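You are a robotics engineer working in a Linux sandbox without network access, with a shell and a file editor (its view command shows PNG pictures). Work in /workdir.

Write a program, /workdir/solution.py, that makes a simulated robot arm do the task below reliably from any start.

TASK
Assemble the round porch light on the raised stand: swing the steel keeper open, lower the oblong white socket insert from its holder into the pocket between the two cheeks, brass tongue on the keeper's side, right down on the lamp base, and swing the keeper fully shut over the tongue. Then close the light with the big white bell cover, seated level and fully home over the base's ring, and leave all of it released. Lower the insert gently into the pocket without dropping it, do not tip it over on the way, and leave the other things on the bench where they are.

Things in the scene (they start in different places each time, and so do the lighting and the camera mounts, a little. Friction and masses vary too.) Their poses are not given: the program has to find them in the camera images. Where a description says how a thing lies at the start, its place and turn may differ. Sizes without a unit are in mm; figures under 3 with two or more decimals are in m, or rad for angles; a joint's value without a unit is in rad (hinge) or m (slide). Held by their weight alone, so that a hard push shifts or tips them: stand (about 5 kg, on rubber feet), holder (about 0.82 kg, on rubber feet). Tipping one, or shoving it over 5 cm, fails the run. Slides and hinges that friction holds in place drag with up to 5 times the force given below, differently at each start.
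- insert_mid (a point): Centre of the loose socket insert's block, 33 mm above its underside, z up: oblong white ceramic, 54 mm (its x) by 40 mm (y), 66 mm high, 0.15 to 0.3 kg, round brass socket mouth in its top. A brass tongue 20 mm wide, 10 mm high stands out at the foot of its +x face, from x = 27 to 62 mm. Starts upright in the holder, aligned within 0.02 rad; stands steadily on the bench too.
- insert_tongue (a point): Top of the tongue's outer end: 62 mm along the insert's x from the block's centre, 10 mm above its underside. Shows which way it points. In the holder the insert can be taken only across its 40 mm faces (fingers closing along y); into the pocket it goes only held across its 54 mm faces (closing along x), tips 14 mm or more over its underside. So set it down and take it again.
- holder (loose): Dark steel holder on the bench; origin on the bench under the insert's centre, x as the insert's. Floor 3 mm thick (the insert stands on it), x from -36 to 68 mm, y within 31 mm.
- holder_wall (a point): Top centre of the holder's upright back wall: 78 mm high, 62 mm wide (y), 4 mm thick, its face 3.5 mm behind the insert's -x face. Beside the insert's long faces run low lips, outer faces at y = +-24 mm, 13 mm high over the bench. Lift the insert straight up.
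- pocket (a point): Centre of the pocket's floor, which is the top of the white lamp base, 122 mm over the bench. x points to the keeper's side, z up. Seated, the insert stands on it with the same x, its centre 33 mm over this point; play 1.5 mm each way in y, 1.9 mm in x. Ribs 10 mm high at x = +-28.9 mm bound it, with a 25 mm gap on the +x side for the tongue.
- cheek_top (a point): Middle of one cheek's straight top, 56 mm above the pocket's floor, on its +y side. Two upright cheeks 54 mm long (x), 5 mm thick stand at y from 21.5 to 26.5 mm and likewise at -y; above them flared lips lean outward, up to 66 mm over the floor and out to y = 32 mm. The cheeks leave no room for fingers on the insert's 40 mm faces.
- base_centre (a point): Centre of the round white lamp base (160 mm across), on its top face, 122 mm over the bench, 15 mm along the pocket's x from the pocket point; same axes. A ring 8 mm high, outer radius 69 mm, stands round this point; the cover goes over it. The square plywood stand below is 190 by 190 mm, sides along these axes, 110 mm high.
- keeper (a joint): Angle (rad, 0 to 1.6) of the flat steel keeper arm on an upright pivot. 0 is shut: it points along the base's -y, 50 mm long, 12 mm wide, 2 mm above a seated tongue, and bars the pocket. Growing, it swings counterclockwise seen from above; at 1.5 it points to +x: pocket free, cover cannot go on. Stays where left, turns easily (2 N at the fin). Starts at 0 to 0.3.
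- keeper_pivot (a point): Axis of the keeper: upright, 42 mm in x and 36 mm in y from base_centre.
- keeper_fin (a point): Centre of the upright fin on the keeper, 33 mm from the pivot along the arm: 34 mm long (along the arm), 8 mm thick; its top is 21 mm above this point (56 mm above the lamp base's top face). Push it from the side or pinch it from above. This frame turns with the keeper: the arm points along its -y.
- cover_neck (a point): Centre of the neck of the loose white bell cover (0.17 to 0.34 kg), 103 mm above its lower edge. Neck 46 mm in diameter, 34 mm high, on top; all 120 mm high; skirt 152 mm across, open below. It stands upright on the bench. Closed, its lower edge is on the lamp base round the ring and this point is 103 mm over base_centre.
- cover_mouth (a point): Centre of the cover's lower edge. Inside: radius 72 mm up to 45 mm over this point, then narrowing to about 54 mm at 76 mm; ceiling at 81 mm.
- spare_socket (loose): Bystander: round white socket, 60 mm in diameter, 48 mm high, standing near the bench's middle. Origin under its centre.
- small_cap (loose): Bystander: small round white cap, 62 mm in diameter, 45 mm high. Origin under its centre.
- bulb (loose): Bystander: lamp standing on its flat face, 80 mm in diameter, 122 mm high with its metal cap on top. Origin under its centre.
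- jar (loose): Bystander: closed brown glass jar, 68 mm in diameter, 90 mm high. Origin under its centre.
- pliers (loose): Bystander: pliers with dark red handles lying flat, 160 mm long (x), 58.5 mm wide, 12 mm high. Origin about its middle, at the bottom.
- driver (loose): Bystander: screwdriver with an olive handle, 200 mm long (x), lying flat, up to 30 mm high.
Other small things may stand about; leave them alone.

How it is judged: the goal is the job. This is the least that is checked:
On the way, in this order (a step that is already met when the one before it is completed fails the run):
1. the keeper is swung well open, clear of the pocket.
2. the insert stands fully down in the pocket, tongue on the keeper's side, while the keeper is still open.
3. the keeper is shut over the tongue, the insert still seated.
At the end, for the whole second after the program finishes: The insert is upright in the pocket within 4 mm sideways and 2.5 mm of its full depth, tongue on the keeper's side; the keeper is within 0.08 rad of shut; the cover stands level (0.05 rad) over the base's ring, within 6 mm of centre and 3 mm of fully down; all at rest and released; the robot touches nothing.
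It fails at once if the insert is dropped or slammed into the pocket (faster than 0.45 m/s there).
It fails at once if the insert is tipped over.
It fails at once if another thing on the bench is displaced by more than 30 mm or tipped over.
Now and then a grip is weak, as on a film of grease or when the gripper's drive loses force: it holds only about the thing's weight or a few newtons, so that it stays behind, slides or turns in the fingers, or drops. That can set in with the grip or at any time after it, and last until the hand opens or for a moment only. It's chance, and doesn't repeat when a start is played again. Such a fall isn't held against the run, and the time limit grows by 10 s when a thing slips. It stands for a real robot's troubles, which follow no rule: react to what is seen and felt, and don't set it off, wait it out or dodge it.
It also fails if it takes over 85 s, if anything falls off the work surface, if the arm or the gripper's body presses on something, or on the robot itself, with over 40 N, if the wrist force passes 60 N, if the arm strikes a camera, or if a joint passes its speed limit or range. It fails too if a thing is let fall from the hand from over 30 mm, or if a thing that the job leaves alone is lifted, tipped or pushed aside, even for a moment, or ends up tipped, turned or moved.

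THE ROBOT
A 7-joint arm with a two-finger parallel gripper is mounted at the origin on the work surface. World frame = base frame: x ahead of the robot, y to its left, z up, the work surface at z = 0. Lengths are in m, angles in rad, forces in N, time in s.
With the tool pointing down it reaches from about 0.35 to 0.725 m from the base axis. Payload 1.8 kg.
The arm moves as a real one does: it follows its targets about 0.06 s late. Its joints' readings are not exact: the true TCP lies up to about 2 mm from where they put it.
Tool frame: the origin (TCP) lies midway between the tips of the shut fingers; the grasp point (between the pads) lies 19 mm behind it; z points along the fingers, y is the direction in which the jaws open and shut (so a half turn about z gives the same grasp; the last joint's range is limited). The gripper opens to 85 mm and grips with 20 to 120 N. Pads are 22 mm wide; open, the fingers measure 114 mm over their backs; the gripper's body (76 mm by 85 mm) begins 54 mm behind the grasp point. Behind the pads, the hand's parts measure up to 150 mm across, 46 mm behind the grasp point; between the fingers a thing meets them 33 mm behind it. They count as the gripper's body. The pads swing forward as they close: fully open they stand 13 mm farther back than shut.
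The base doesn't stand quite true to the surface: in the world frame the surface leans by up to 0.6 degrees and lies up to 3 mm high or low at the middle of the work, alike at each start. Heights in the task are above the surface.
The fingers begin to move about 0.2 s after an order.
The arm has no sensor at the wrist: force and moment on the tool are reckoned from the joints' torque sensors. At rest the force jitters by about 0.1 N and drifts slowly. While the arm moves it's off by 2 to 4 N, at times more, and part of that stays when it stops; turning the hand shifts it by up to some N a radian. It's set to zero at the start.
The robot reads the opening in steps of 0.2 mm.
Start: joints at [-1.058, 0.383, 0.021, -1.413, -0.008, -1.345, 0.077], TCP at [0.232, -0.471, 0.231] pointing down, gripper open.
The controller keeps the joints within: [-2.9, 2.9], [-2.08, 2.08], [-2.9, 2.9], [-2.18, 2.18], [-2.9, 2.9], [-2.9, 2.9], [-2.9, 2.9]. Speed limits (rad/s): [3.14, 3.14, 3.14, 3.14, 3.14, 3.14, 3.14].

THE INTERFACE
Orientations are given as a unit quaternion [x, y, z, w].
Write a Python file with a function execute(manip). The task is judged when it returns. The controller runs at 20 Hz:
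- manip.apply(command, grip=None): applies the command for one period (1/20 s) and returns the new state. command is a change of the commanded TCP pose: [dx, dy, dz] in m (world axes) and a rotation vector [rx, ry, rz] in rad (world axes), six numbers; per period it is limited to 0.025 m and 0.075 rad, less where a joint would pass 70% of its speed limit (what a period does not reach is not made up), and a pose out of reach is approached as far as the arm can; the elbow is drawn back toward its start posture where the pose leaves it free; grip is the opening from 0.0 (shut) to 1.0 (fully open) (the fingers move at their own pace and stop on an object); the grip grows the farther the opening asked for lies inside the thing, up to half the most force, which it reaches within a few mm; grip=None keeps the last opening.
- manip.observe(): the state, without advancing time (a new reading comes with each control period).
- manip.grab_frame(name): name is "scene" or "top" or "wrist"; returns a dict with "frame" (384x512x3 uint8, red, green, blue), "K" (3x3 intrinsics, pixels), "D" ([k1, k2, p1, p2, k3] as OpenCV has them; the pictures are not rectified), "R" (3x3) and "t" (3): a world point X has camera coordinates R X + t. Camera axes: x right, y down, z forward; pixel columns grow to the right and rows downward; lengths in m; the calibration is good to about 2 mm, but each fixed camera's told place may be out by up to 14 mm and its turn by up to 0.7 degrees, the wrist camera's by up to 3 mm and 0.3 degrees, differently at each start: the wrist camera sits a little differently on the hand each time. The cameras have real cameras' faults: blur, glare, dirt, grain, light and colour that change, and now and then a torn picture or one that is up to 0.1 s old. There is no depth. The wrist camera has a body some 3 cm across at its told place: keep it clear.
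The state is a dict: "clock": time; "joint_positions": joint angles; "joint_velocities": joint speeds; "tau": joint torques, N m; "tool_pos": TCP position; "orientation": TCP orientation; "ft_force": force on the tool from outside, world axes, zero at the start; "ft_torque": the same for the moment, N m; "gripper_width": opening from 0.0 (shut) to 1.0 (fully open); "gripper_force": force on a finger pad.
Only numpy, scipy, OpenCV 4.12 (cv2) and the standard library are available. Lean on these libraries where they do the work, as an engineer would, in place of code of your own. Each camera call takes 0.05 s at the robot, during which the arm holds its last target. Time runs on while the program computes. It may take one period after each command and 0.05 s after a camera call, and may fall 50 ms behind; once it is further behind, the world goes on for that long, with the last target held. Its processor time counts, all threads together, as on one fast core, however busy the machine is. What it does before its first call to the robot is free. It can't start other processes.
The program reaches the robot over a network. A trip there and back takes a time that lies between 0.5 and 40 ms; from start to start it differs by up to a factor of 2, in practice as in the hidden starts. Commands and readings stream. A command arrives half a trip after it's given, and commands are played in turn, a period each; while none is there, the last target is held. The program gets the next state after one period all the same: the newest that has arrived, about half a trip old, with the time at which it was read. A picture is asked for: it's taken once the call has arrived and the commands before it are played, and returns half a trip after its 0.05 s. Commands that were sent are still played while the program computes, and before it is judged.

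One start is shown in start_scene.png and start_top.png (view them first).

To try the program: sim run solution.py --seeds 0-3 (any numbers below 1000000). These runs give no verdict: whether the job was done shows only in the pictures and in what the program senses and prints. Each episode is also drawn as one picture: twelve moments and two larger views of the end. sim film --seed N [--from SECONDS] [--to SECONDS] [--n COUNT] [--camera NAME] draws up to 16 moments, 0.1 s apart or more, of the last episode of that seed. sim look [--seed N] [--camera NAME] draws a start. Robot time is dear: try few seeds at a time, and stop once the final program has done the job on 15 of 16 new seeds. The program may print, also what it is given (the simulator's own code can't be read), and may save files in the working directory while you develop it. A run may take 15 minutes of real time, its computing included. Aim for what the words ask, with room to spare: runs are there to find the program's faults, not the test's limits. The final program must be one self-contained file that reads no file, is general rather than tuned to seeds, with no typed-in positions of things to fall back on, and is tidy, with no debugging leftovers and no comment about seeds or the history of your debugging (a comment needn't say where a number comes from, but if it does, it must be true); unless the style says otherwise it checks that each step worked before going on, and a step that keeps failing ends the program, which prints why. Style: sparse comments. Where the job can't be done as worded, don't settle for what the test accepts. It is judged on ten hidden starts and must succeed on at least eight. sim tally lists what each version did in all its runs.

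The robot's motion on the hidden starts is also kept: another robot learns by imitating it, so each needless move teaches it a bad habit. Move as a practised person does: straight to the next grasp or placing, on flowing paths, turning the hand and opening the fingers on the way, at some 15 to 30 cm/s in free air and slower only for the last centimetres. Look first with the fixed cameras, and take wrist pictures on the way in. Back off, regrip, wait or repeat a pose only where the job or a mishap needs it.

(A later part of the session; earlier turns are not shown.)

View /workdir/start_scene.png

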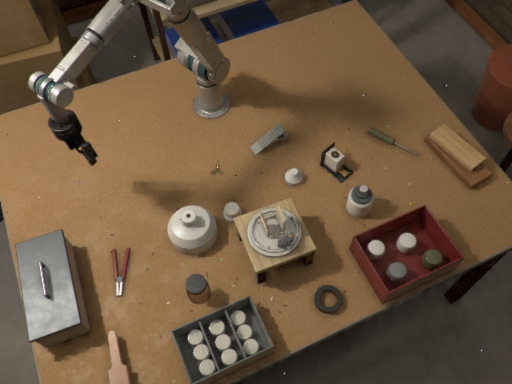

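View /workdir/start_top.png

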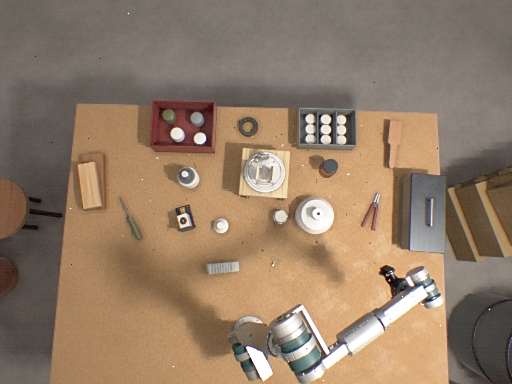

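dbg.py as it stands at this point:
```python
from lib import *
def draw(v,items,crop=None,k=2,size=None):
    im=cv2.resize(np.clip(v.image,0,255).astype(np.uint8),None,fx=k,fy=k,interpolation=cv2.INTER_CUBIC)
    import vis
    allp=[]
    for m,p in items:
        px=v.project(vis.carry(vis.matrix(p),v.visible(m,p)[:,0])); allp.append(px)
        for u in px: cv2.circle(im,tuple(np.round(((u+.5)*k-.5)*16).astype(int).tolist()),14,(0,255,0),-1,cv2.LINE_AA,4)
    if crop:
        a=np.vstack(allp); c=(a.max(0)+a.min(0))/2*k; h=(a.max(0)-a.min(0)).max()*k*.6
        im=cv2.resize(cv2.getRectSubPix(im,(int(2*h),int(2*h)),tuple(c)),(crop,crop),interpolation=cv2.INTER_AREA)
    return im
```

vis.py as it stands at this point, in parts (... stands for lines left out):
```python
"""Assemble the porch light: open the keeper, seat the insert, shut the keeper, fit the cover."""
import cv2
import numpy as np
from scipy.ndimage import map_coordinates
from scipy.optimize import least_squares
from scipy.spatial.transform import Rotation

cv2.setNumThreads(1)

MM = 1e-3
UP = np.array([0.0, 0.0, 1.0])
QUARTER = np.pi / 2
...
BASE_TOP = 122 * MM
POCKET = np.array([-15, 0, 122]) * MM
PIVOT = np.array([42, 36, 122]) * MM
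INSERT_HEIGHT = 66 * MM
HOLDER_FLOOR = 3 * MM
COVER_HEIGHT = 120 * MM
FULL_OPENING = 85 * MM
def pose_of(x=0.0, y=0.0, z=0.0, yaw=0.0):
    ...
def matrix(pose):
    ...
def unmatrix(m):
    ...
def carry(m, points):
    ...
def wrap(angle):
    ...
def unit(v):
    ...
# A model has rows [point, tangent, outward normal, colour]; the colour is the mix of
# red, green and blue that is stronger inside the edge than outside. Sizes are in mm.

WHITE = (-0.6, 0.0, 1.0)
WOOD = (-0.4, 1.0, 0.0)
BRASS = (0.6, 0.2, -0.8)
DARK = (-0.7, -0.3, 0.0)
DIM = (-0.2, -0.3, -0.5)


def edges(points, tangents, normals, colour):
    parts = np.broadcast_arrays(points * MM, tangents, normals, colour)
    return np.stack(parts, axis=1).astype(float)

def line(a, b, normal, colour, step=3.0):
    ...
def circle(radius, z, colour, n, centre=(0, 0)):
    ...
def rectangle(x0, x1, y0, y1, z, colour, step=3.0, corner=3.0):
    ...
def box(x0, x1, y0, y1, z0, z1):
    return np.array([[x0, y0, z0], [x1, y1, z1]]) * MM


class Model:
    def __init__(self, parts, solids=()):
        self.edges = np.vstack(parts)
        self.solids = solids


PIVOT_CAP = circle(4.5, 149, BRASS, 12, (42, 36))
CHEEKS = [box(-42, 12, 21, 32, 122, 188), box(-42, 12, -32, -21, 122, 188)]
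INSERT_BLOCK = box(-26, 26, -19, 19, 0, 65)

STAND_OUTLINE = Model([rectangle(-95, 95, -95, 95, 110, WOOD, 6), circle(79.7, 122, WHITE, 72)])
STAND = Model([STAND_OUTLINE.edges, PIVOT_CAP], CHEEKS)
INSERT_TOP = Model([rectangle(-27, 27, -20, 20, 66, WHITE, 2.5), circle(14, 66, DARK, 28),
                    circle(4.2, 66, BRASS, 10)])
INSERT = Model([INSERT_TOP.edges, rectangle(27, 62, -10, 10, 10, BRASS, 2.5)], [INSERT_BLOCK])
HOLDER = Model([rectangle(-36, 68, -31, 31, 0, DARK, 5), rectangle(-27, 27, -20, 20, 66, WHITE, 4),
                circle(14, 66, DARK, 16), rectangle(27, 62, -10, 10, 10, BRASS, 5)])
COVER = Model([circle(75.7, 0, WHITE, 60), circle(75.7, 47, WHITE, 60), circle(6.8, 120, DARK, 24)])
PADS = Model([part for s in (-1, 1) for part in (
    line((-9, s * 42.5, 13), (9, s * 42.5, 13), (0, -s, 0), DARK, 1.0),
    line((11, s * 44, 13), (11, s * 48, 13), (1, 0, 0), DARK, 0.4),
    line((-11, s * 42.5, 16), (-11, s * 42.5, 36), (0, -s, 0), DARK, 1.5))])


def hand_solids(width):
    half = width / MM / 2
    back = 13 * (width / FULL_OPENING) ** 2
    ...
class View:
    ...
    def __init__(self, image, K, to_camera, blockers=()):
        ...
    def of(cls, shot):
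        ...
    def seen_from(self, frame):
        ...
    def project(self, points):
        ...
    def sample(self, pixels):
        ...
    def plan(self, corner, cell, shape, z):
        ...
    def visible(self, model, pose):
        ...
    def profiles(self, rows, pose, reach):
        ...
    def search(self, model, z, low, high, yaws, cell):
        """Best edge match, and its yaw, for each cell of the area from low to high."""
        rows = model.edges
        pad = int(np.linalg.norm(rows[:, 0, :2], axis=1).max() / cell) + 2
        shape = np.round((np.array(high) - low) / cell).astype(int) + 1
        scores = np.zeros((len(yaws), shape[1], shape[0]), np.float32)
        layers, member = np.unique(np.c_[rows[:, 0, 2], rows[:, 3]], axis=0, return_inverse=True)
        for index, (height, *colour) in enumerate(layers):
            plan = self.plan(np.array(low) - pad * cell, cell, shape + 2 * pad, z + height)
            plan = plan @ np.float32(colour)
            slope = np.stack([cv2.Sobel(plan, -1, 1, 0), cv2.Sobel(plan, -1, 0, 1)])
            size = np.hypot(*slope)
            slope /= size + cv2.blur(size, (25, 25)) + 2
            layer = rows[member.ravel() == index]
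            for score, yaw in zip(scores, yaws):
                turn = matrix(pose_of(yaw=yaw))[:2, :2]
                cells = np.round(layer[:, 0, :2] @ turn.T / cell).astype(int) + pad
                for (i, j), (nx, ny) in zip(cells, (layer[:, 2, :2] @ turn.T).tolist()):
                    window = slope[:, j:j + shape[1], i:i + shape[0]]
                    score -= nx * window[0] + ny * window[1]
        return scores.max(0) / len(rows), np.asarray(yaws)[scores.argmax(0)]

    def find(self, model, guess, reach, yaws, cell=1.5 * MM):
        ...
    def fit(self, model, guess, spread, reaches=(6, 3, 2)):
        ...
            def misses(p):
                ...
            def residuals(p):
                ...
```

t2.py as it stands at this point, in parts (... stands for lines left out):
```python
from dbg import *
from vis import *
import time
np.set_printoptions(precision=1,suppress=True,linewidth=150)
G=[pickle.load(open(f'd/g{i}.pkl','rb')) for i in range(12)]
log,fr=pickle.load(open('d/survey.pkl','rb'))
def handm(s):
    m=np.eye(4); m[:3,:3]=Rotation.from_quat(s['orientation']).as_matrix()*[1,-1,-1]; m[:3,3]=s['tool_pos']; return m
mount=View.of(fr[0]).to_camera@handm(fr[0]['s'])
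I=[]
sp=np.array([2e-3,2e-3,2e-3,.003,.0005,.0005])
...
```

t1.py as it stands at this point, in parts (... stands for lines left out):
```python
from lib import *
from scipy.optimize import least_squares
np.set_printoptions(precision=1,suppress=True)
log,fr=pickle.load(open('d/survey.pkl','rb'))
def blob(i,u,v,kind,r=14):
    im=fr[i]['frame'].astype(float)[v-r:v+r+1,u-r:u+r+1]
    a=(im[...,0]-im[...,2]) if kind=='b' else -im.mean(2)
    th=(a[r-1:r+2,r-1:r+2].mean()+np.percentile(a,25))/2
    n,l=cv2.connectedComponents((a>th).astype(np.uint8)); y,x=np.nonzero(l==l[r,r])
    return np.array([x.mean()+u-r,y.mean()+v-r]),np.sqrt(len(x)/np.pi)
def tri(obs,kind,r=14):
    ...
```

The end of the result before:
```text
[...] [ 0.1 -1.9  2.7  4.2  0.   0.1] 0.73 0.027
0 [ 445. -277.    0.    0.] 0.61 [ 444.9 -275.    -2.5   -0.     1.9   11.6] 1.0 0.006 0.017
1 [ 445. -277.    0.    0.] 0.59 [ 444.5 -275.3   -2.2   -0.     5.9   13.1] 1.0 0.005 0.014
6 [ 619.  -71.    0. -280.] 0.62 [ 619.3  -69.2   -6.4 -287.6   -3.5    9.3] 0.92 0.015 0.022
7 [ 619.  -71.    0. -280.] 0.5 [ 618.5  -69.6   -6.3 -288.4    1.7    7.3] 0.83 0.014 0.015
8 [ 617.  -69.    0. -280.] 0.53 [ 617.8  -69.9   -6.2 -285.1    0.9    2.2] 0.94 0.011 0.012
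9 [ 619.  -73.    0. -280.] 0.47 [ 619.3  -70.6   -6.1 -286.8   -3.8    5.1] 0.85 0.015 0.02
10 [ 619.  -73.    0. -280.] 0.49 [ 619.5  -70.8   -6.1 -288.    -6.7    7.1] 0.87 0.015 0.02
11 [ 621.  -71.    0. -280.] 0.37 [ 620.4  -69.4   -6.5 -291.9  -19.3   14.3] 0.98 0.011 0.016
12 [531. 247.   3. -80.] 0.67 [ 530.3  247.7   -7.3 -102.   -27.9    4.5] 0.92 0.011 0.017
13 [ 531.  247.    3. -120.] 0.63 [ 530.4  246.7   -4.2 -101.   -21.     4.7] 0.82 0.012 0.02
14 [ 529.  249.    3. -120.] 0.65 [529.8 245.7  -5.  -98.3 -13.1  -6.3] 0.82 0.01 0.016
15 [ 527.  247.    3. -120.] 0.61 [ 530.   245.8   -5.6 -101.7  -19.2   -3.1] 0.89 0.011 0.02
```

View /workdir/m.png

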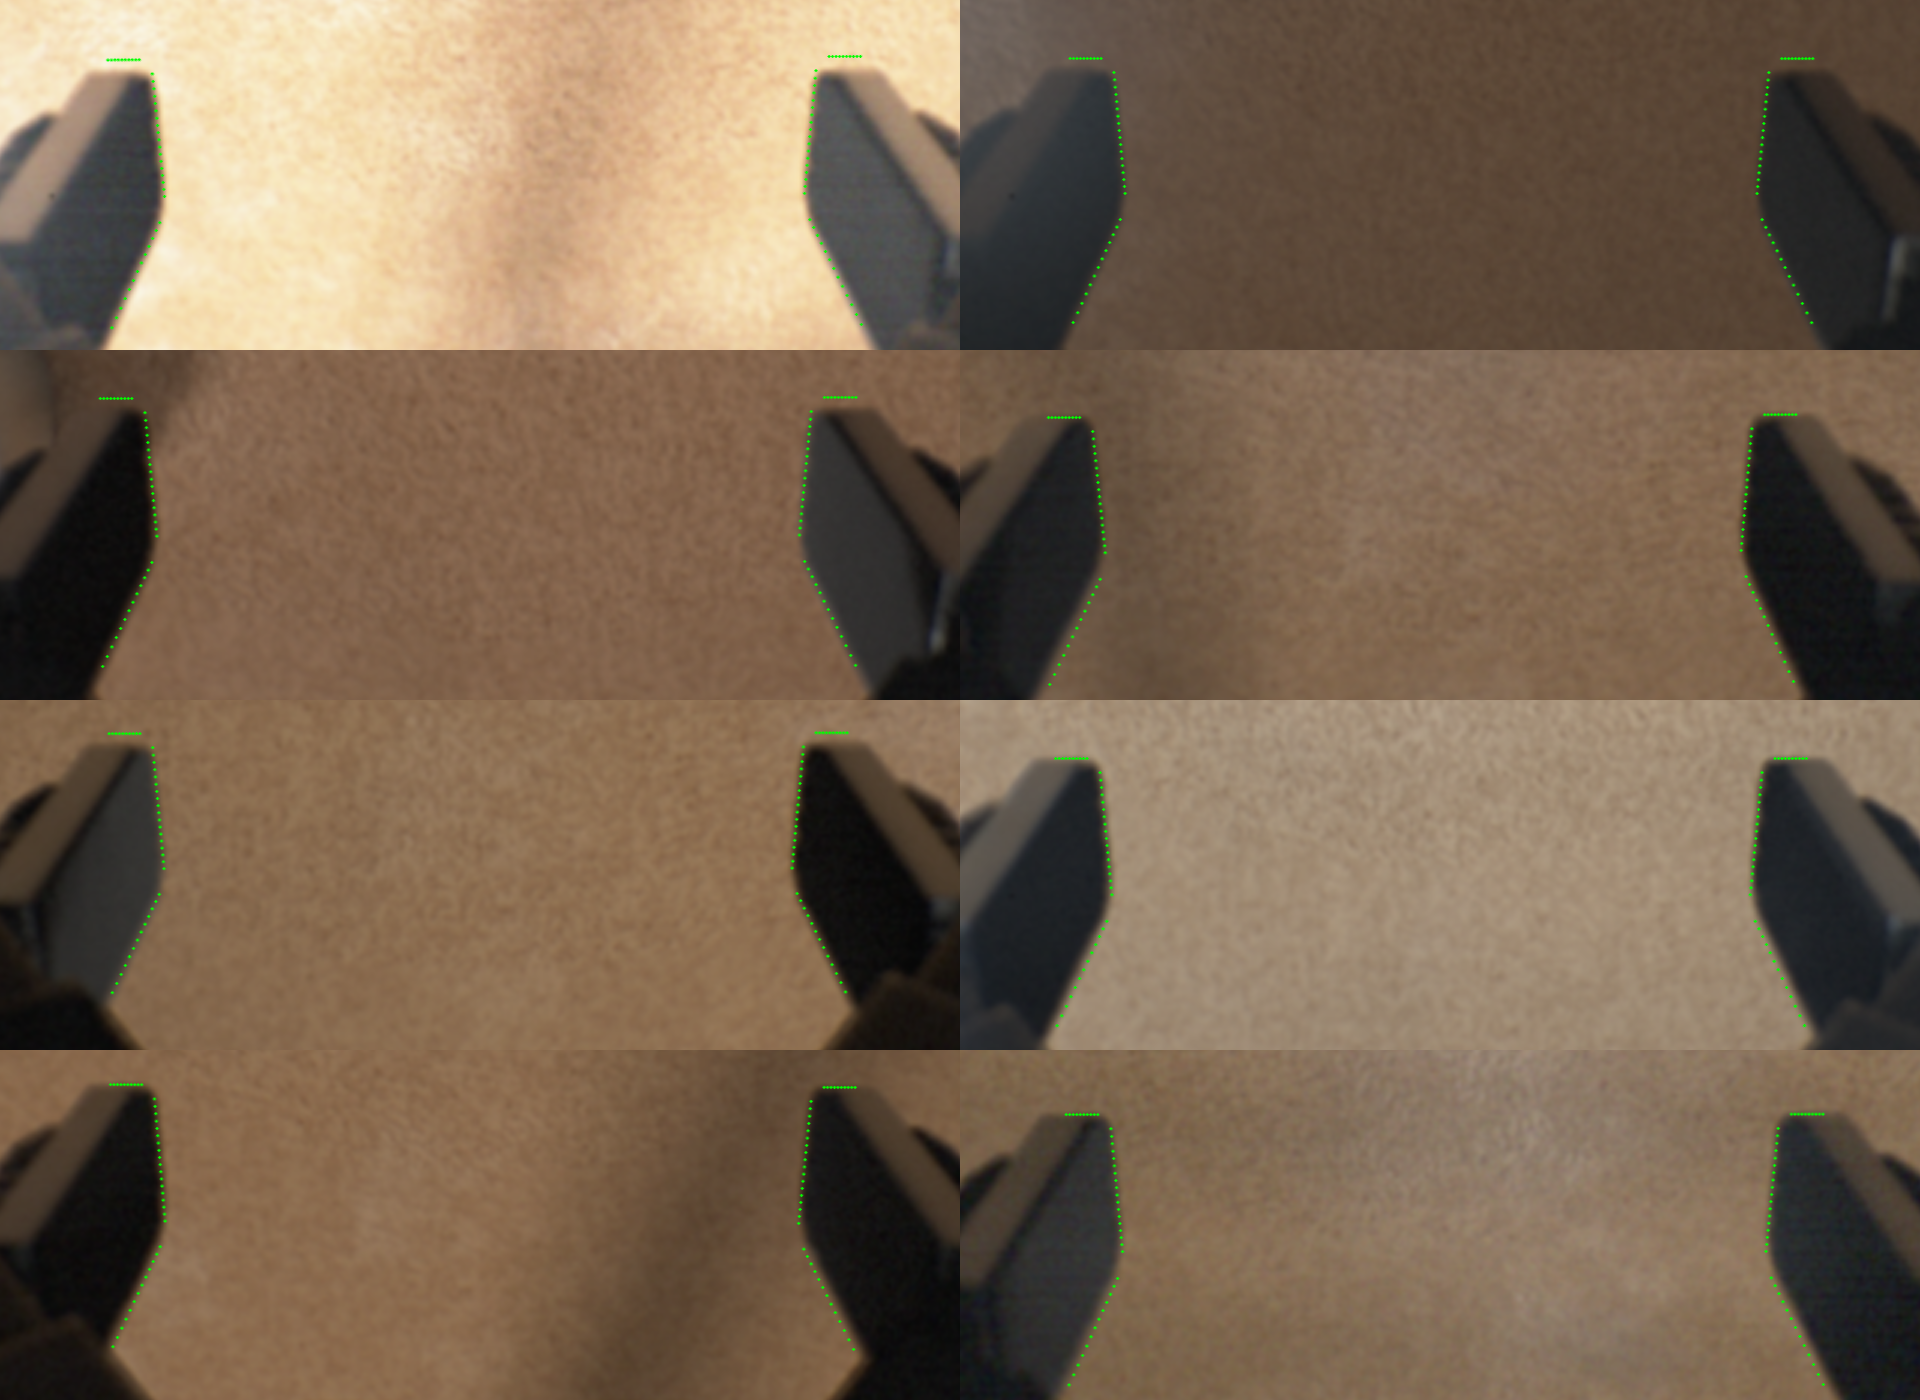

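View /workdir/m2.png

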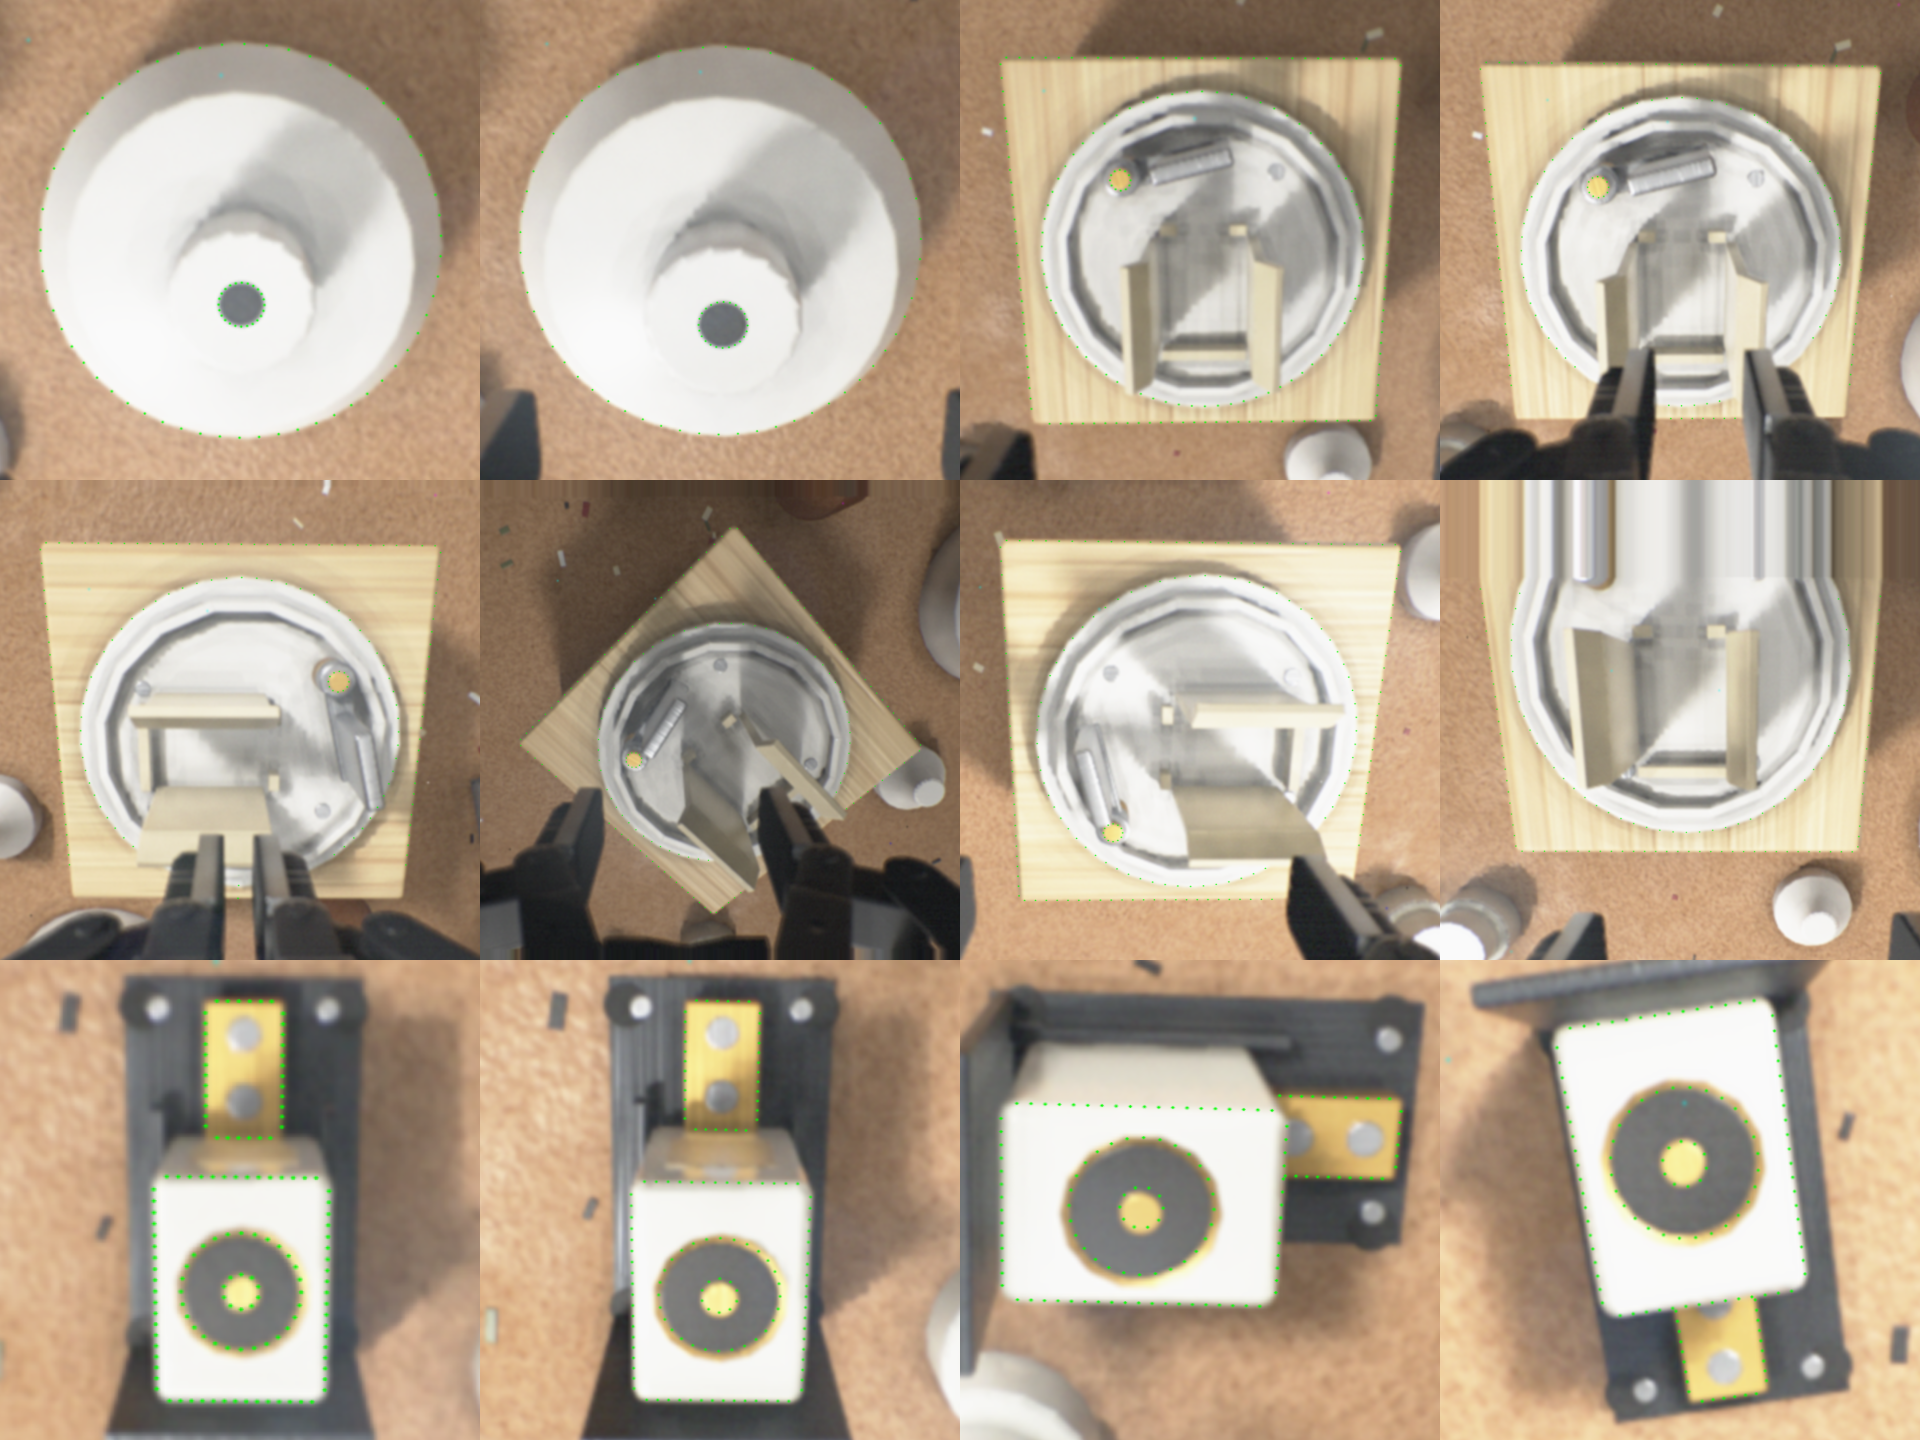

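```bash
cd /workdir; python3 - <<'E'
s=open('vis.py').read()
s=s.replace("""    line((-9, s * 42.5, 13), (9, s * 42.5, 13), (0, -s, 0), DARK, 1.0),
    line((11, s * 44, 13), (11, s * 48, 13), (1, 0, 0), DARK, 0.4),
    line((-11, s * 42.5, 16), (-11, s * 42.5, 36), (0, -s, 0), DARK, 1.5))])""",
"""    line((-7, s * 42.9, 13), (7, s * 42.9, 13), (0, -s, 0), DARK, 1.0),
    line((10, s * 44, 13), (10, s * 48, 13), (1, 0, 0), DARK, 0.4),
    line((-10.6, s * 42.9, 17), (-10.6, s * 42.9, 36), (0, -s, 0), DARK, 1.5))])""")
s=s.replace("""circle(14, 66, DARK, 28),
                    circle(4.2, 66, BRASS, 10)])""","""circle(15.1, 66.3, NO_BLUE, 28),
                    circle(4.2, 67.3, BRASS, 10)])""").replace("DIM = (-0.2, -0.3, -0.5)","NO_BLUE = (0.0, 0.0, -1.0)")
s+='''

def fin_angle(view, stand):
    """The keeper's angle, and how clearly its fin stands out at that angle."""
    angles = np.arange(-0.1, 1.7, 0.01)
    scores = np.zeros(len(angles))
    local = view.seen_from(matrix(stand))
    poses = np.array([matrix(pose_of(*PIVOT, a)) for a in angles])
    pixels = [local.project(np.einsum("aij,nj->ani", poses[:, :3, :3], FIN.edges[:, 0] + d * FIN.edges[:, 2]) + PIVOT)
              for d in (-0.7 * MM, 0.7 * MM)]
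    step = np.abs((view.sample(pixels[0]) - view.sample(pixels[1])).mean(2))
    scores = (step / (step + 15)).mean(1)
    return angles, scores
'''
s=s.replace("PADS = ","FIN = Model([rectangle(-4, 4, -50, -16, 56, DARK, 1, 1)])\nPADS = ")
open('vis.py','w').write(s)
E
python3 t2.py
cat > t3.py <<'E'
from dbg import *
from vis import *
import time,glob
np.set_printoptions(precision=2,suppress=True,linewidth=170)
G=[pickle.load(open(f'd/g{i}.pkl','rb')) for i in range(12)]
LOW,HIGH=np.array([.25,-.5]),np.array([.8,.5]); CELL=.004
def locate(views,model,yaws,avoid=()):
    maps=[v.search(model,0,LOW,HIGH,yaws,CELL) for v in views]
    k=np.ones((11,11),np.uint8)
    joint=sum(cv2.dilate(s,k) for s,_ in maps)
    for p in avoid: cv2.circle(joint,np.round((p[:2]-LOW)/CELL).astype(int).tolist(),28,0,-1)
    j,i=np.unravel_index(joint.argmax(),joint.shape); best=joint[j,i]
    g=pose_of(*(LOW+CELL*np.array([i,j])))
    cv2.circle(joint,(int(i),int(j)),20,0,-1)
    out=[]
    for v,(s,y) in zip(views,maps):
        w=s[max(j-6,0):j+7,max(i-6,0):i+7]; b,a=np.unravel_index(w.argmax(),w.shape); b+=max(j-6,0);a+=max(i-6,0)
        out.append((pose_of(*(LOW+CELL*np.array([a,b])),0,y[b,a]),s[b,a]))
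    return out,best,joint.max()
I=[]
for g in G:
    V=[View.of(g[c]) for c in('top','scene')]
    av=[];it=[[],[]]
    for m,y in((STAND_OUTLINE,np.arange(-6,6)*np.pi/24),(COVER,[0]),(HOLDER,np.arange(-12,12)*np.pi/12)):
        t=time.time();o,b,b2=locate(V,m,y,av); av.append(o[0][0]); t=time.time()-t
        print(*[(p[:4],round(float(s),2)) for p,s in o],'%.2f %.2f t %.2f'%(b,b2,t))
        for k in(0,1): it[k].append((m,o[k][0]))
    print()
    I+=[draw(V[k],it[k],380,3) for k in(0,1)]
save('m.png',grid(I,6))
E
python3 t3.py
```

```text
[-1.1 -1.9  1.7  1.8  0.   0.1] 0.99 0.021
[-1.8 -1.5 -0.1 -1.8  0.  -0. ] 1.0 0.022
[ 0.7 -1.1  1.7  0.7 -0.   0. ] 0.97 0.02
[-0.7  1.   1.   1.1  0.  -0. ] 1.0 0.018
[ 1.  -1.1 -1.9  1.2  0.   0. ] 1.0 0.024
[ 0.4 -0.2  1.2  1.3 -0.   0. ] 0.99 0.041
[ 2.6 -1.7 -0.8 -2.   0.  -0. ] 1.0 0.024
[ 0.3 -1.9  2.5  1.4  0.   0. ] 1.0 0.027
[-0.3  0.1  0.8 -2.3 -0.  -0. ] 1.0 0.023
[ 0.4 -2.3  1.  -0.4 -0.  -0. ] 1.0 0.021
[-1.9 -1.9 -0.4 -2.8 -0.  -0.1] 1.0 0.02
[-1.3  0.9 -0.7  2.6  0.   0.1] 1.0 0.018
[-1.2 -1.9  1.2  3.2 -0.   0.1] 0.86 0.02
[-1.2 -1.9  1.4  3.2  0.   0.1] 0.86 0.019
[-1.2 -1.9  1.1  3.1 -0.   0.1] 0.78 0.034
[-1.2 -2.1  1.5 -1.7  0.   0. ] 0.96 0.018
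[-1.2 -1.9  1.2  3.4 -0.   0.1] 0.86 0.016
[-1.1 -2.   1.8  1.3  0.   0.1] 0.88 0.021
[-1.2 -1.9  1.4  3.5  0.   0.1] 0.97 0.024
0 [ 445. -277.    0.    0.] 0.61 [ 445.1 -275.1   -1.1   -0.     1.9   11.2] 1.0 0.008 0.037
1 [ 445. -277.    0.    0.] 0.59 [ 444.7 -275.4   -0.9   -0.     5.9   12.9] 1.0 0.009 0.031
6 [ 619.  -71.    0. -280.] 0.66 [ 619.6  -69.2   -5.1 -295.7   -3.4    9.2] 0.92 0.028 0.022
7 [ 619.  -71.    0. -280.] 0.57 [ 618.6  -69.6   -4.9 -296.5    2.3    7. ] 0.84 0.012 0.017
8 [ 617.  -69.    0. -280.] 0.59 [ 617.8  -69.7   -4.8 -293.3    0.7    2.4] 0.94 0.028 0.036
9 [ 619.  -71.    0. -280.] 0.52 [ 619.5  -70.4   -4.8 -295.    -3.6    5.1] 0.84 0.025 0.023
10 [ 619.  -73.    0. -280.] 0.6 [ 619.6  -70.7   -4.8 -296.2   -6.5    7.1] 0.87 0.017 0.02
11 [ 621.  -71.    0. -280.] 0.41 [ 620.6  -70.1   -5.1 -300.   -19.2   14.1] 0.98 0.017 0.019
12 [ 531.  247.    3. -120.] 0.68 [ 530.6  247.9   -5.3 -111.4  -26.5    7.1] 0.92 0.01 0.018
13 [ 531.  247.    3. -120.] 0.66 [ 530.7  246.9   -2.9 -111.3  -23.2    8.4] 0.85 0.01 0.015
14 [ 529.  249.    3. -120.] 0.66 [ 529.9  245.6   -4.1 -104.3  -16.1   -4.9] 0.85 0.014 0.026
15 [ 529.  247.    3. -120.] 0.64 [ 529.6  246.3   -3.4 -109.7  -16.9   -2.8] 0.91 0.02 0.033
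(array([ 0.62, -0.07,  0.  , -0.26]), 0.73) (array([ 0.61, -0.06,  0.  , -0.26]), 0.69) 1.42 0.50 t 0.38
(array([ 0.45, -0.28,  0.  ,  0.  ]), 0.77) (array([ 0.43, -0.27,  0.  ,  0.  ]), 0.59) 1.36 0.53 t 0.04
(array([0.54, 0.24, 0.  , 0.  ]), 0.51) (array([ 0.52,  0.26,  0.  , -0.26]), 0.39) 0.89 0.68 t 0.44

(array([ 0.64, -0.05,  0.  , -0.26]), 0.74) (array([ 0.62, -0.04,  0.  , -0.26]), 0.74) 1.48 0.49 t 0.44
(array([0.54, 0.29, 0.  , 0.  ]), 0.67) (array([0.52, 0.3 , 0.  , 0.  ]), 0.58) 1.25 0.55 t 0.06
(array([ 0.53, -0.24,  0.  , -0.26]), 0.43) (array([ 0.51, -0.23,  0.  , -0.26]), 0.51) 0.94 0.74 t 0.53

(array([ 0.63, -0.02,  0.  ,  0.  ]), 0.72) (array([ 0.63, -0.01,  0.  ,  0.  ]), 0.68) 1.39 0.50 t 0.27
(array([ 0.4 , -0.28,  0.  ,  0.  ]), 0.77) (array([ 0.41, -0.27,  0.  ,  0.  ]), 0.64) 1.41 0.49 t 0.03
(array([0.41, 0.3 , 0.  , 0.26]), 0.51) (array([0.42, 0.3 , 0.  , 0.26]), 0.55) 1.06 0.81 t 0.54

(array([0.63, 0.03, 0.  , 0.26]), 0.73) (array([0.65, 0.01, 0.  , 0.26]), 0.71) 1.45 0.42 t 0.28
(array([0.48, 0.29, 0.  , 0.  ]), 0.76) (array([0.5 , 0.27, 0.  , 0.  ]), 0.58) 1.34 0.47 t 0.03
(array([ 0.45, -0.22,  0.  ,  0.  ]), 0.49) (array([ 0.47, -0.24,  0.  ,  0.  ]), 0.55) 1.05 0.74 t 0.43

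(array([ 0.65,  0.04,  0.  , -0.26]), 0.76) (array([ 0.65,  0.04,  0.  , -0.26]), 0.76) 1.52 0.59 t 0.28
(array([ 0.44, -0.28,  0.  ,  0.  ]), 0.78) (array([ 0.43, -0.28,  0.  ,  0.  ]), 0.57) 1.35 0.46 t 0.03
(array([0.47, 0.26, 0.  , 0.26]), 0.48) (array([0.46, 0.26, 0.  , 0.26]), 0.53) 1.01 0.80 t 0.36

(array([ 0.63, -0.01,  0.  , -0.13]), 0.74) (array([ 0.62,  0.  ,  0.  , -0.13]), 0.71) 1.44 0.51 t 0.24
(array([0.47, 0.32, 0.  , 0.  ]), 0.71) (array([0.46, 0.33, 0.  , 0.  ]), 0.61) 1.31 0.47 t 0.03
(array([ 0.47, -0.36,  0.  ,  0.26]), 0.52) (array([ 0.46, -0.34,  0.  ,  0.26]), 0.49) 1.00 0.71 t 0.44

(array([ 0.62,  0.05,  0.  , -0.13]), 0.72) (array([ 0.62,  0.04,  0.  , -0.13]), 0.69) 1.41 0.44 t 0.28
(array([ 0.47, -0.23,  0.  ,  0.  ]), 0.78) (array([ 0.47, -0.24,  0.  ,  0.  ]), 0.6) 1.37 0.42 t 0.03
(array([ 0.49,  0.27,  0.  , -0.52]), 0.53) (array([ 0.49,  0.26,  0.  , -0.52]), 0.47) 0.99 0.71 t 0.33

(array([ 0.6 , -0.04,  0.  , -0.13]), 0.64) (array([ 0.6 , -0.04,  0.  , -0.13]), 0.64) 1.28 0.45 t 0.26
(array([0.42, 0.27, 0.  , 0.  ]), 0.76) (array([0.43, 0.27, 0.  , 0.  ]), 0.57) 1.33 0.45 t 0.03
(array([ 0.46, -0.28,  0.  ,  0.26]), 0.54) (array([ 0.47, -0.28,  0.  ,  0.26]), 0.49) 1.03 0.82 t 0.36

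(array([0.59, 0.04, 0.  , 0.13]), 0.72) (array([0.62, 0.04, 0.  , 0.13]), 0.64) 1.36 0.48 t 0.22
(array([ 0.48, -0.35,  0.  ,  0.  ]), 0.7) (array([ 0.5 , -0.35,  0.  ,  0.  ]), 0.61) 1.32 0.51 t 0.02
(array([ 0.45,  0.28,  0.  , -0.26]), 0.54) (array([ 0.47,  0.27,  0.  , -0.26]), 0.51) 1.04 0.72 t 0.29

(array([ 0.62, -0.07,  0.  ,  0.13]), 0.64) (array([ 0.6 , -0.07,  0.  ,  0.13]), 0.69) 1.33 0.41 t 0.23
(array([0.53, 0.29, 0.  , 0.  ]), 0.68) (array([0.51, 0.29, 0.  , 0.  ]), 0.56) 1.24 0.62 t 0.04
(array([ 0.43, -0.25,  0.  , -0.52]), 0.49) (array([ 0.41, -0.25,  0.  , -0.52]), 0.52) 1.01 0.70 t 0.46

(array([ 0.6 , -0.05,  0.  , -0.26]), 0.62) (array([ 0.61, -0.06,  0.  , -0.26]), 0.73) 1.36 0.47 t 0.24
(array([ 0.42, -0.24,  0.  ,  0.  ]), 0.21) (array([ 0.4 , -0.27,  0.  ,  0.  ]), 0.62) 0.84 0.48 t 0.02
(array([0.49, 0.21, 0.  , 0.26]), 0.45) (array([0.49, 0.2 , 0.  , 0.26]), 0.55) 1.00 0.81 t 0.36

(array([ 0.65,  0.01,  0.  , -0.26]), 0.71) (array([ 0.66,  0.02,  0.  , -0.26]), 0.69) 1.40 0.51 t 0.25
(array([ 0.52, -0.22,  0.  ,  0.  ]), 0.77) (array([ 0.53, -0.21,  0.  ,  0.  ]), 0.57) 1.34 0.45 t 0.03
(array([0.4 , 0.34, 0.  , 0.  ]), 0.51) (array([0.41, 0.35, 0.  , 0.  ]), 0.4) 0.92 0.80 t 0.45
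```

```bash
cd /workdir; python3 - <<'E'
s=open('vis.py').read()
a=s.index("            layer = rows[member"); b=s.index("        return scores.max(0)")
s=s[:a]+"""            windows = sliding_window_view(slope, scores.shape[1:], axis=(1, 2))
            layer = rows[member.ravel() == index]
            for score, turn in zip(scores, turns):
                i, j = (np.round(turn @ layer[:, 0, :2].T / cell).astype(int) + pad)
                score -= np.tensordot(np.float32(turn @ layer[:, 2, :2].T), windows[:, j, i])
"""+s[b:]
s=s.replace("        layers, member","        turns = Rotation.from_euler(\"z\", yaws).as_matrix()[:, :2, :2]\n        layers, member")
s=s.replace("from scipy.ndimage import map_coordinates","from numpy.lib.stride_tricks import sliding_window_view")
s=s.replace("PADS = ","""LAMP_DISC = Model([circle(80, 122, WHITE, 40)])
INSERT_MOUTH = Model([circle(14, 66, NO_BLUE, 16), circle(24, 66, WHITE, 16)])
PADS = """)
s+='''

AREA_LOW, AREA_HIGH, CELL = np.array([0.15, -0.55]), np.array([0.8, 0.55]), 4 * MM


def locate(views, rough, model, yaws, candidates):
    """Pose and score of a thing in each fixed view; the views may disagree by some centimetres."""
    slack = np.ones((9, 9), np.uint8)
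    votes = sum(cv2.dilate(v.search(rough, 0, AREA_LOW, AREA_HIGH, [0], CELL)[0], slack) for v in views)
    votes = cv2.blur(votes, (5, 5))
    found = []
    for _ in range(candidates):
        cell = cv2.minMaxLoc(votes)[3]
        cv2.circle(votes, cell, 12, 0, -1)
        guess = pose_of(*(AREA_LOW + CELL * np.array(cell)))
        found.append([v.find(model, guess, 25 * MM, yaws, 2.5 * MM) for v in views])
    found.sort(key=lambda sights: -sum(score for _, score in sights))
    return found


def clutter(view):
    """Cells of the work area that do not look like bare bench."""
    shape = np.round((AREA_HIGH - AREA_LOW) / CELL).astype(int) + 1
    plan = cv2.GaussianBlur(view.plan(AREA_LOW, CELL, shape, 0), (0, 0), 0.8)
    bench = cv2.medianBlur(plan.astype(np.uint8), 61)
    ratio = np.log((plan + 10) / (bench + 10.0))
    odd = (np.ptp(ratio, axis=2) > 0.22) | (ratio.mean(2) < -0.8)
    return cv2.morphologyEx(odd.astype(np.uint8), cv2.MORPH_OPEN, np.ones((2, 2), np.uint8))
'''
open('vis.py','w').write(s)
E
cat > t3.py <<'E'
from dbg import *
from vis import *
import time,glob
np.set_printoptions(precision=3,suppress=True,linewidth=170)
G=[pickle.load(open(f'd/g{i}.pkl','rb')) for i in range(12)]
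I=[]
for g in G:
    V=[View.of(g[c]) for c in('top','scene')]
    for r,m,y,n in((LAMP_DISC,STAND_OUTLINE,np.arange(-12,12)*np.pi/48,3),(COVER,COVER,[0],3),(INSERT_MOUTH,HOLDER,np.arange(-24,24)*np.pi/24,5)):
        t=time.time();o=locate(V,r,m,y,n); t=time.time()-t
        print(*[(p[:4],round(float(s),2)) for p,s in o[0]],np.array([sum(s for _,s in x) for x in o]),'%.2f'%t)
    print()
    c=[clutter(v) for v in V]; p=V[1].plan(AREA_LOW,CELL,c[0].shape[::-1],0)*.5; p[...,0]+=c[0]*120;p[...,2]+=c[1]*120
    I.append(cv2.resize(np.ascontiguousarray(p.astype(np.uint8).transpose(1,0,2)[::-1,::-1]),None,fx=2,fy=2))
save('m.png',grid(I,3))
log,fr=pickle.load(open('d/survey.pkl','rb'))
for i in range(6,11):
    v=View.of(fr[i]); p,q=v.fit(STAND,pose_of(.619,-.071,-.003,-.29),np.array([.005,.005,.005,.05,.01,.01]))
    a,s=fin_angle(v,p); k=s.argmax(); print(a[k],s[k],s[np.abs(a-a[k])>.1].max(),s[k-6:k+7])
E
OMP_NUM_THREADS=1 python3 t3.py
```

View /workdir/m.png

```text
(array([ 0.619, -0.074,  0.   , -0.327]), 0.73) (array([ 0.609, -0.067,  0.   , -0.262]), 0.7) [1.428 0.491 0.487] 0.22
(array([ 0.446, -0.276,  0.   ,  0.   ]), 0.72) (array([ 0.431, -0.271,  0.   ,  0.   ]), 0.57) [1.298 0.738 0.529] 0.21
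(array([ 0.536,  0.245,  0.   , -0.131]), 0.51) (array([ 0.518,  0.258,  0.   , -0.131]), 0.42) [0.932 0.685 0.643 0.407 0.392] 0.14

(array([ 0.64 , -0.051,  0.   , -0.262]), 0.72) (array([ 0.622, -0.039,  0.   , -0.262]), 0.73) [1.453 0.465 0.455] 0.07
(array([0.54 , 0.287, 0.   , 0.   ]), 0.63) (array([0.52 , 0.297, 0.   , 0.   ]), 0.58) [1.212 0.695 0.692] 0.17
(array([ 0.528, -0.245,  0.   , -0.131]), 0.43) (array([ 0.51 , -0.232,  0.   , -0.131]), 0.59) [1.014 0.629 0.574 0.568 0.423] 0.14

(array([ 0.624, -0.018,  0.   ,  0.065]), 0.74) (array([ 0.629, -0.013,  0.   ,  0.065]), 0.7) [1.448 0.474 0.378] 0.07
(array([ 0.398, -0.278,  0.   ,  0.   ]), 0.72) (array([ 0.405, -0.271,  0.   ,  0.   ]), 0.62) [1.341 0.924 0.551] 0.16
(array([0.413, 0.3  , 0.   , 0.262]), 0.5) (array([0.417, 0.305, 0.   , 0.262]), 0.52) [1.02  0.776 0.585 0.581 0.347] 0.15

(array([0.632, 0.026, 0.   , 0.262]), 0.73) (array([0.654, 0.008, 0.   , 0.262]), 0.7) [1.425 0.36  0.35 ] 0.07
(array([0.482, 0.289, 0.   , 0.   ]), 0.71) (array([0.5  , 0.272, 0.   , 0.   ]), 0.56) [1.274 1.098 0.607] 0.11
(array([ 0.444, -0.218,  0.   ,  0.   ]), 0.51) (array([ 0.466, -0.238,  0.   ,  0.   ]), 0.54) [1.051 0.621 0.56  0.56  0.374] 0.14

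(array([ 0.649,  0.041,  0.   , -0.262]), 0.74) (array([ 0.647,  0.039,  0.   , -0.262]), 0.73) [1.47  0.405 0.39 ] 0.07
(array([ 0.438, -0.276,  0.   ,  0.   ]), 0.74) (array([ 0.43 , -0.286,  0.   ,  0.   ]), 0.56) [1.298 0.961 0.6  ] 0.11
(array([0.476, 0.255, 0.   , 0.393]), 0.48) (array([0.461, 0.255, 0.   , 0.393]), 0.53) [1.003 0.776 0.444 0.438 0.364] 0.16

(array([ 0.629, -0.013,  0.   , -0.131]), 0.72) (array([ 0.619, -0.   ,  0.   , -0.196]), 0.71) [1.433 0.468 0.455] 0.07
(array([0.468, 0.314, 0.   , 0.   ]), 0.67) (array([0.455, 0.332, 0.   , 0.   ]), 0.58) [1.248 0.919 0.657] 0.08
(array([ 0.472, -0.353,  0.   ,  0.131]), 0.51) (array([ 0.457, -0.34 ,  0.   ,  0.131]), 0.52) [1.028 0.515 0.487 0.43  0.428] 0.13

(array([ 0.621,  0.052,  0.   , -0.131]), 0.72) (array([ 0.621,  0.042,  0.   , -0.131]), 0.68) [1.4   0.395 0.362] 0.07
(array([ 0.473, -0.227,  0.   ,  0.   ]), 0.74) (array([ 0.476, -0.239,  0.   ,  0.   ]), 0.58) [1.322 0.932 0.591] 0.09
(array([ 0.495,  0.266,  0.   , -0.393]), 0.55) (array([ 0.487,  0.258,  0.   , -0.393]), 0.5) [1.052 0.69  0.606 0.552 0.544] 0.14

(array([ 0.596, -0.043,  0.   , -0.065]), 0.69) (array([ 0.601, -0.04 ,  0.   , -0.065]), 0.7) [1.386 0.435 0.395] 0.06
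(array([0.423, 0.267, 0.   , 0.   ]), 0.72) (array([0.423, 0.27 , 0.   , 0.   ]), 0.56) [1.277 0.736 0.604] 0.08
(array([ 0.46 , -0.287,  0.   ,  0.262]), 0.51) (array([ 0.468, -0.287,  0.   ,  0.393]), 0.53) [1.038 0.774 0.543 0.542 0.434] 0.13

(array([0.593, 0.041, 0.   , 0.196]), 0.71) (array([0.616, 0.036, 0.   , 0.131]), 0.62) [1.328 0.43  0.276] 0.06
(array([ 0.481, -0.347,  0.   ,  0.   ]), 0.66) (array([ 0.504, -0.347,  0.   ,  0.   ]), 0.61) [1.266 1.048 0.644] 0.14
(array([ 0.447,  0.278,  0.   , -0.393]), 0.52) (array([ 0.472,  0.27 ,  0.   , -0.393]), 0.49) [1.017 0.658 0.56  0.394 0.383] 0.14

(array([ 0.616, -0.069,  0.   ,  0.131]), 0.65) (array([ 0.601, -0.067,  0.   ,  0.196]), 0.69) [1.345 0.889 0.379] 0.06
(array([0.534, 0.287, 0.   , 0.   ]), 0.64) (array([0.512, 0.289, 0.   , 0.   ]), 0.56) [1.206 0.603 0.557] 0.08
(array([ 0.428, -0.251,  0.   , -0.524]), 0.45) (array([ 0.413, -0.251,  0.   , -0.393]), 0.52) [0.969 0.641 0.543 0.443 0.37 ] 0.13

(array([ 0.598, -0.049,  0.   , -0.262]), 0.58) (array([ 0.605, -0.064,  0.   , -0.262]), 0.71) [1.293 0.334 0.311] 0.07
(array([ 0.42 , -0.242,  0.   ,  0.   ]), 0.18) (array([ 0.4  , -0.272,  0.   ,  0.   ]), 0.6) [0.78  0.572 0.483] 0.10
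(array([0.488, 0.213, 0.   , 0.262]), 0.44) (array([0.493, 0.198, 0.   , 0.262]), 0.54) [0.98  0.613 0.575 0.571 0.546] 0.15

(array([ 0.645,  0.012,  0.   , -0.196]), 0.73) (array([ 0.66 ,  0.022,  0.   , -0.196]), 0.71) [1.435 0.424 0.402] 0.06
(array([ 0.517, -0.222,  0.   ,  0.   ]), 0.74) (array([ 0.529, -0.212,  0.   ,  0.   ]), 0.55) [1.291 0.834 0.6  ] 0.08
(array([0.402, 0.337, 0.   , 0.131]), 0.56) (array([0.414, 0.349, 0.   , 0.131]), 0.39) [0.949 0.551 0.536 0.513 0.506] 0.13

0.30999999999999983 0.5599632 0.51166385 [0.432 0.388 0.414 0.475 0.518 0.545 0.56  0.532 0.463 0.43  0.405 0.428 0.44 ]
0.2999999999999998 0.59855264 0.53948414 [0.501 0.538 0.537 0.472 0.458 0.557 0.599 0.595 0.539 0.496 0.478 0.46  0.417]
0.23999999999999985 0.53755736 0.44808725 [0.418 0.404 0.385 0.415 0.47  0.51  0.538 0.512 0.432 0.464 0.462 0.462 0.466]
0.7399999999999997 0.495555 0.4786924 [0.401 0.412 0.436 0.464 0.485 0.49  0.496 0.485 0.47  0.46  0.455 0.448 0.446]
0.2899999999999998 0.6469245 0.5574365 [0.486 0.489 0.457 0.537 0.564 0.622 0.647 0.619 0.639 0.624 0.604 0.568 0.534]
```

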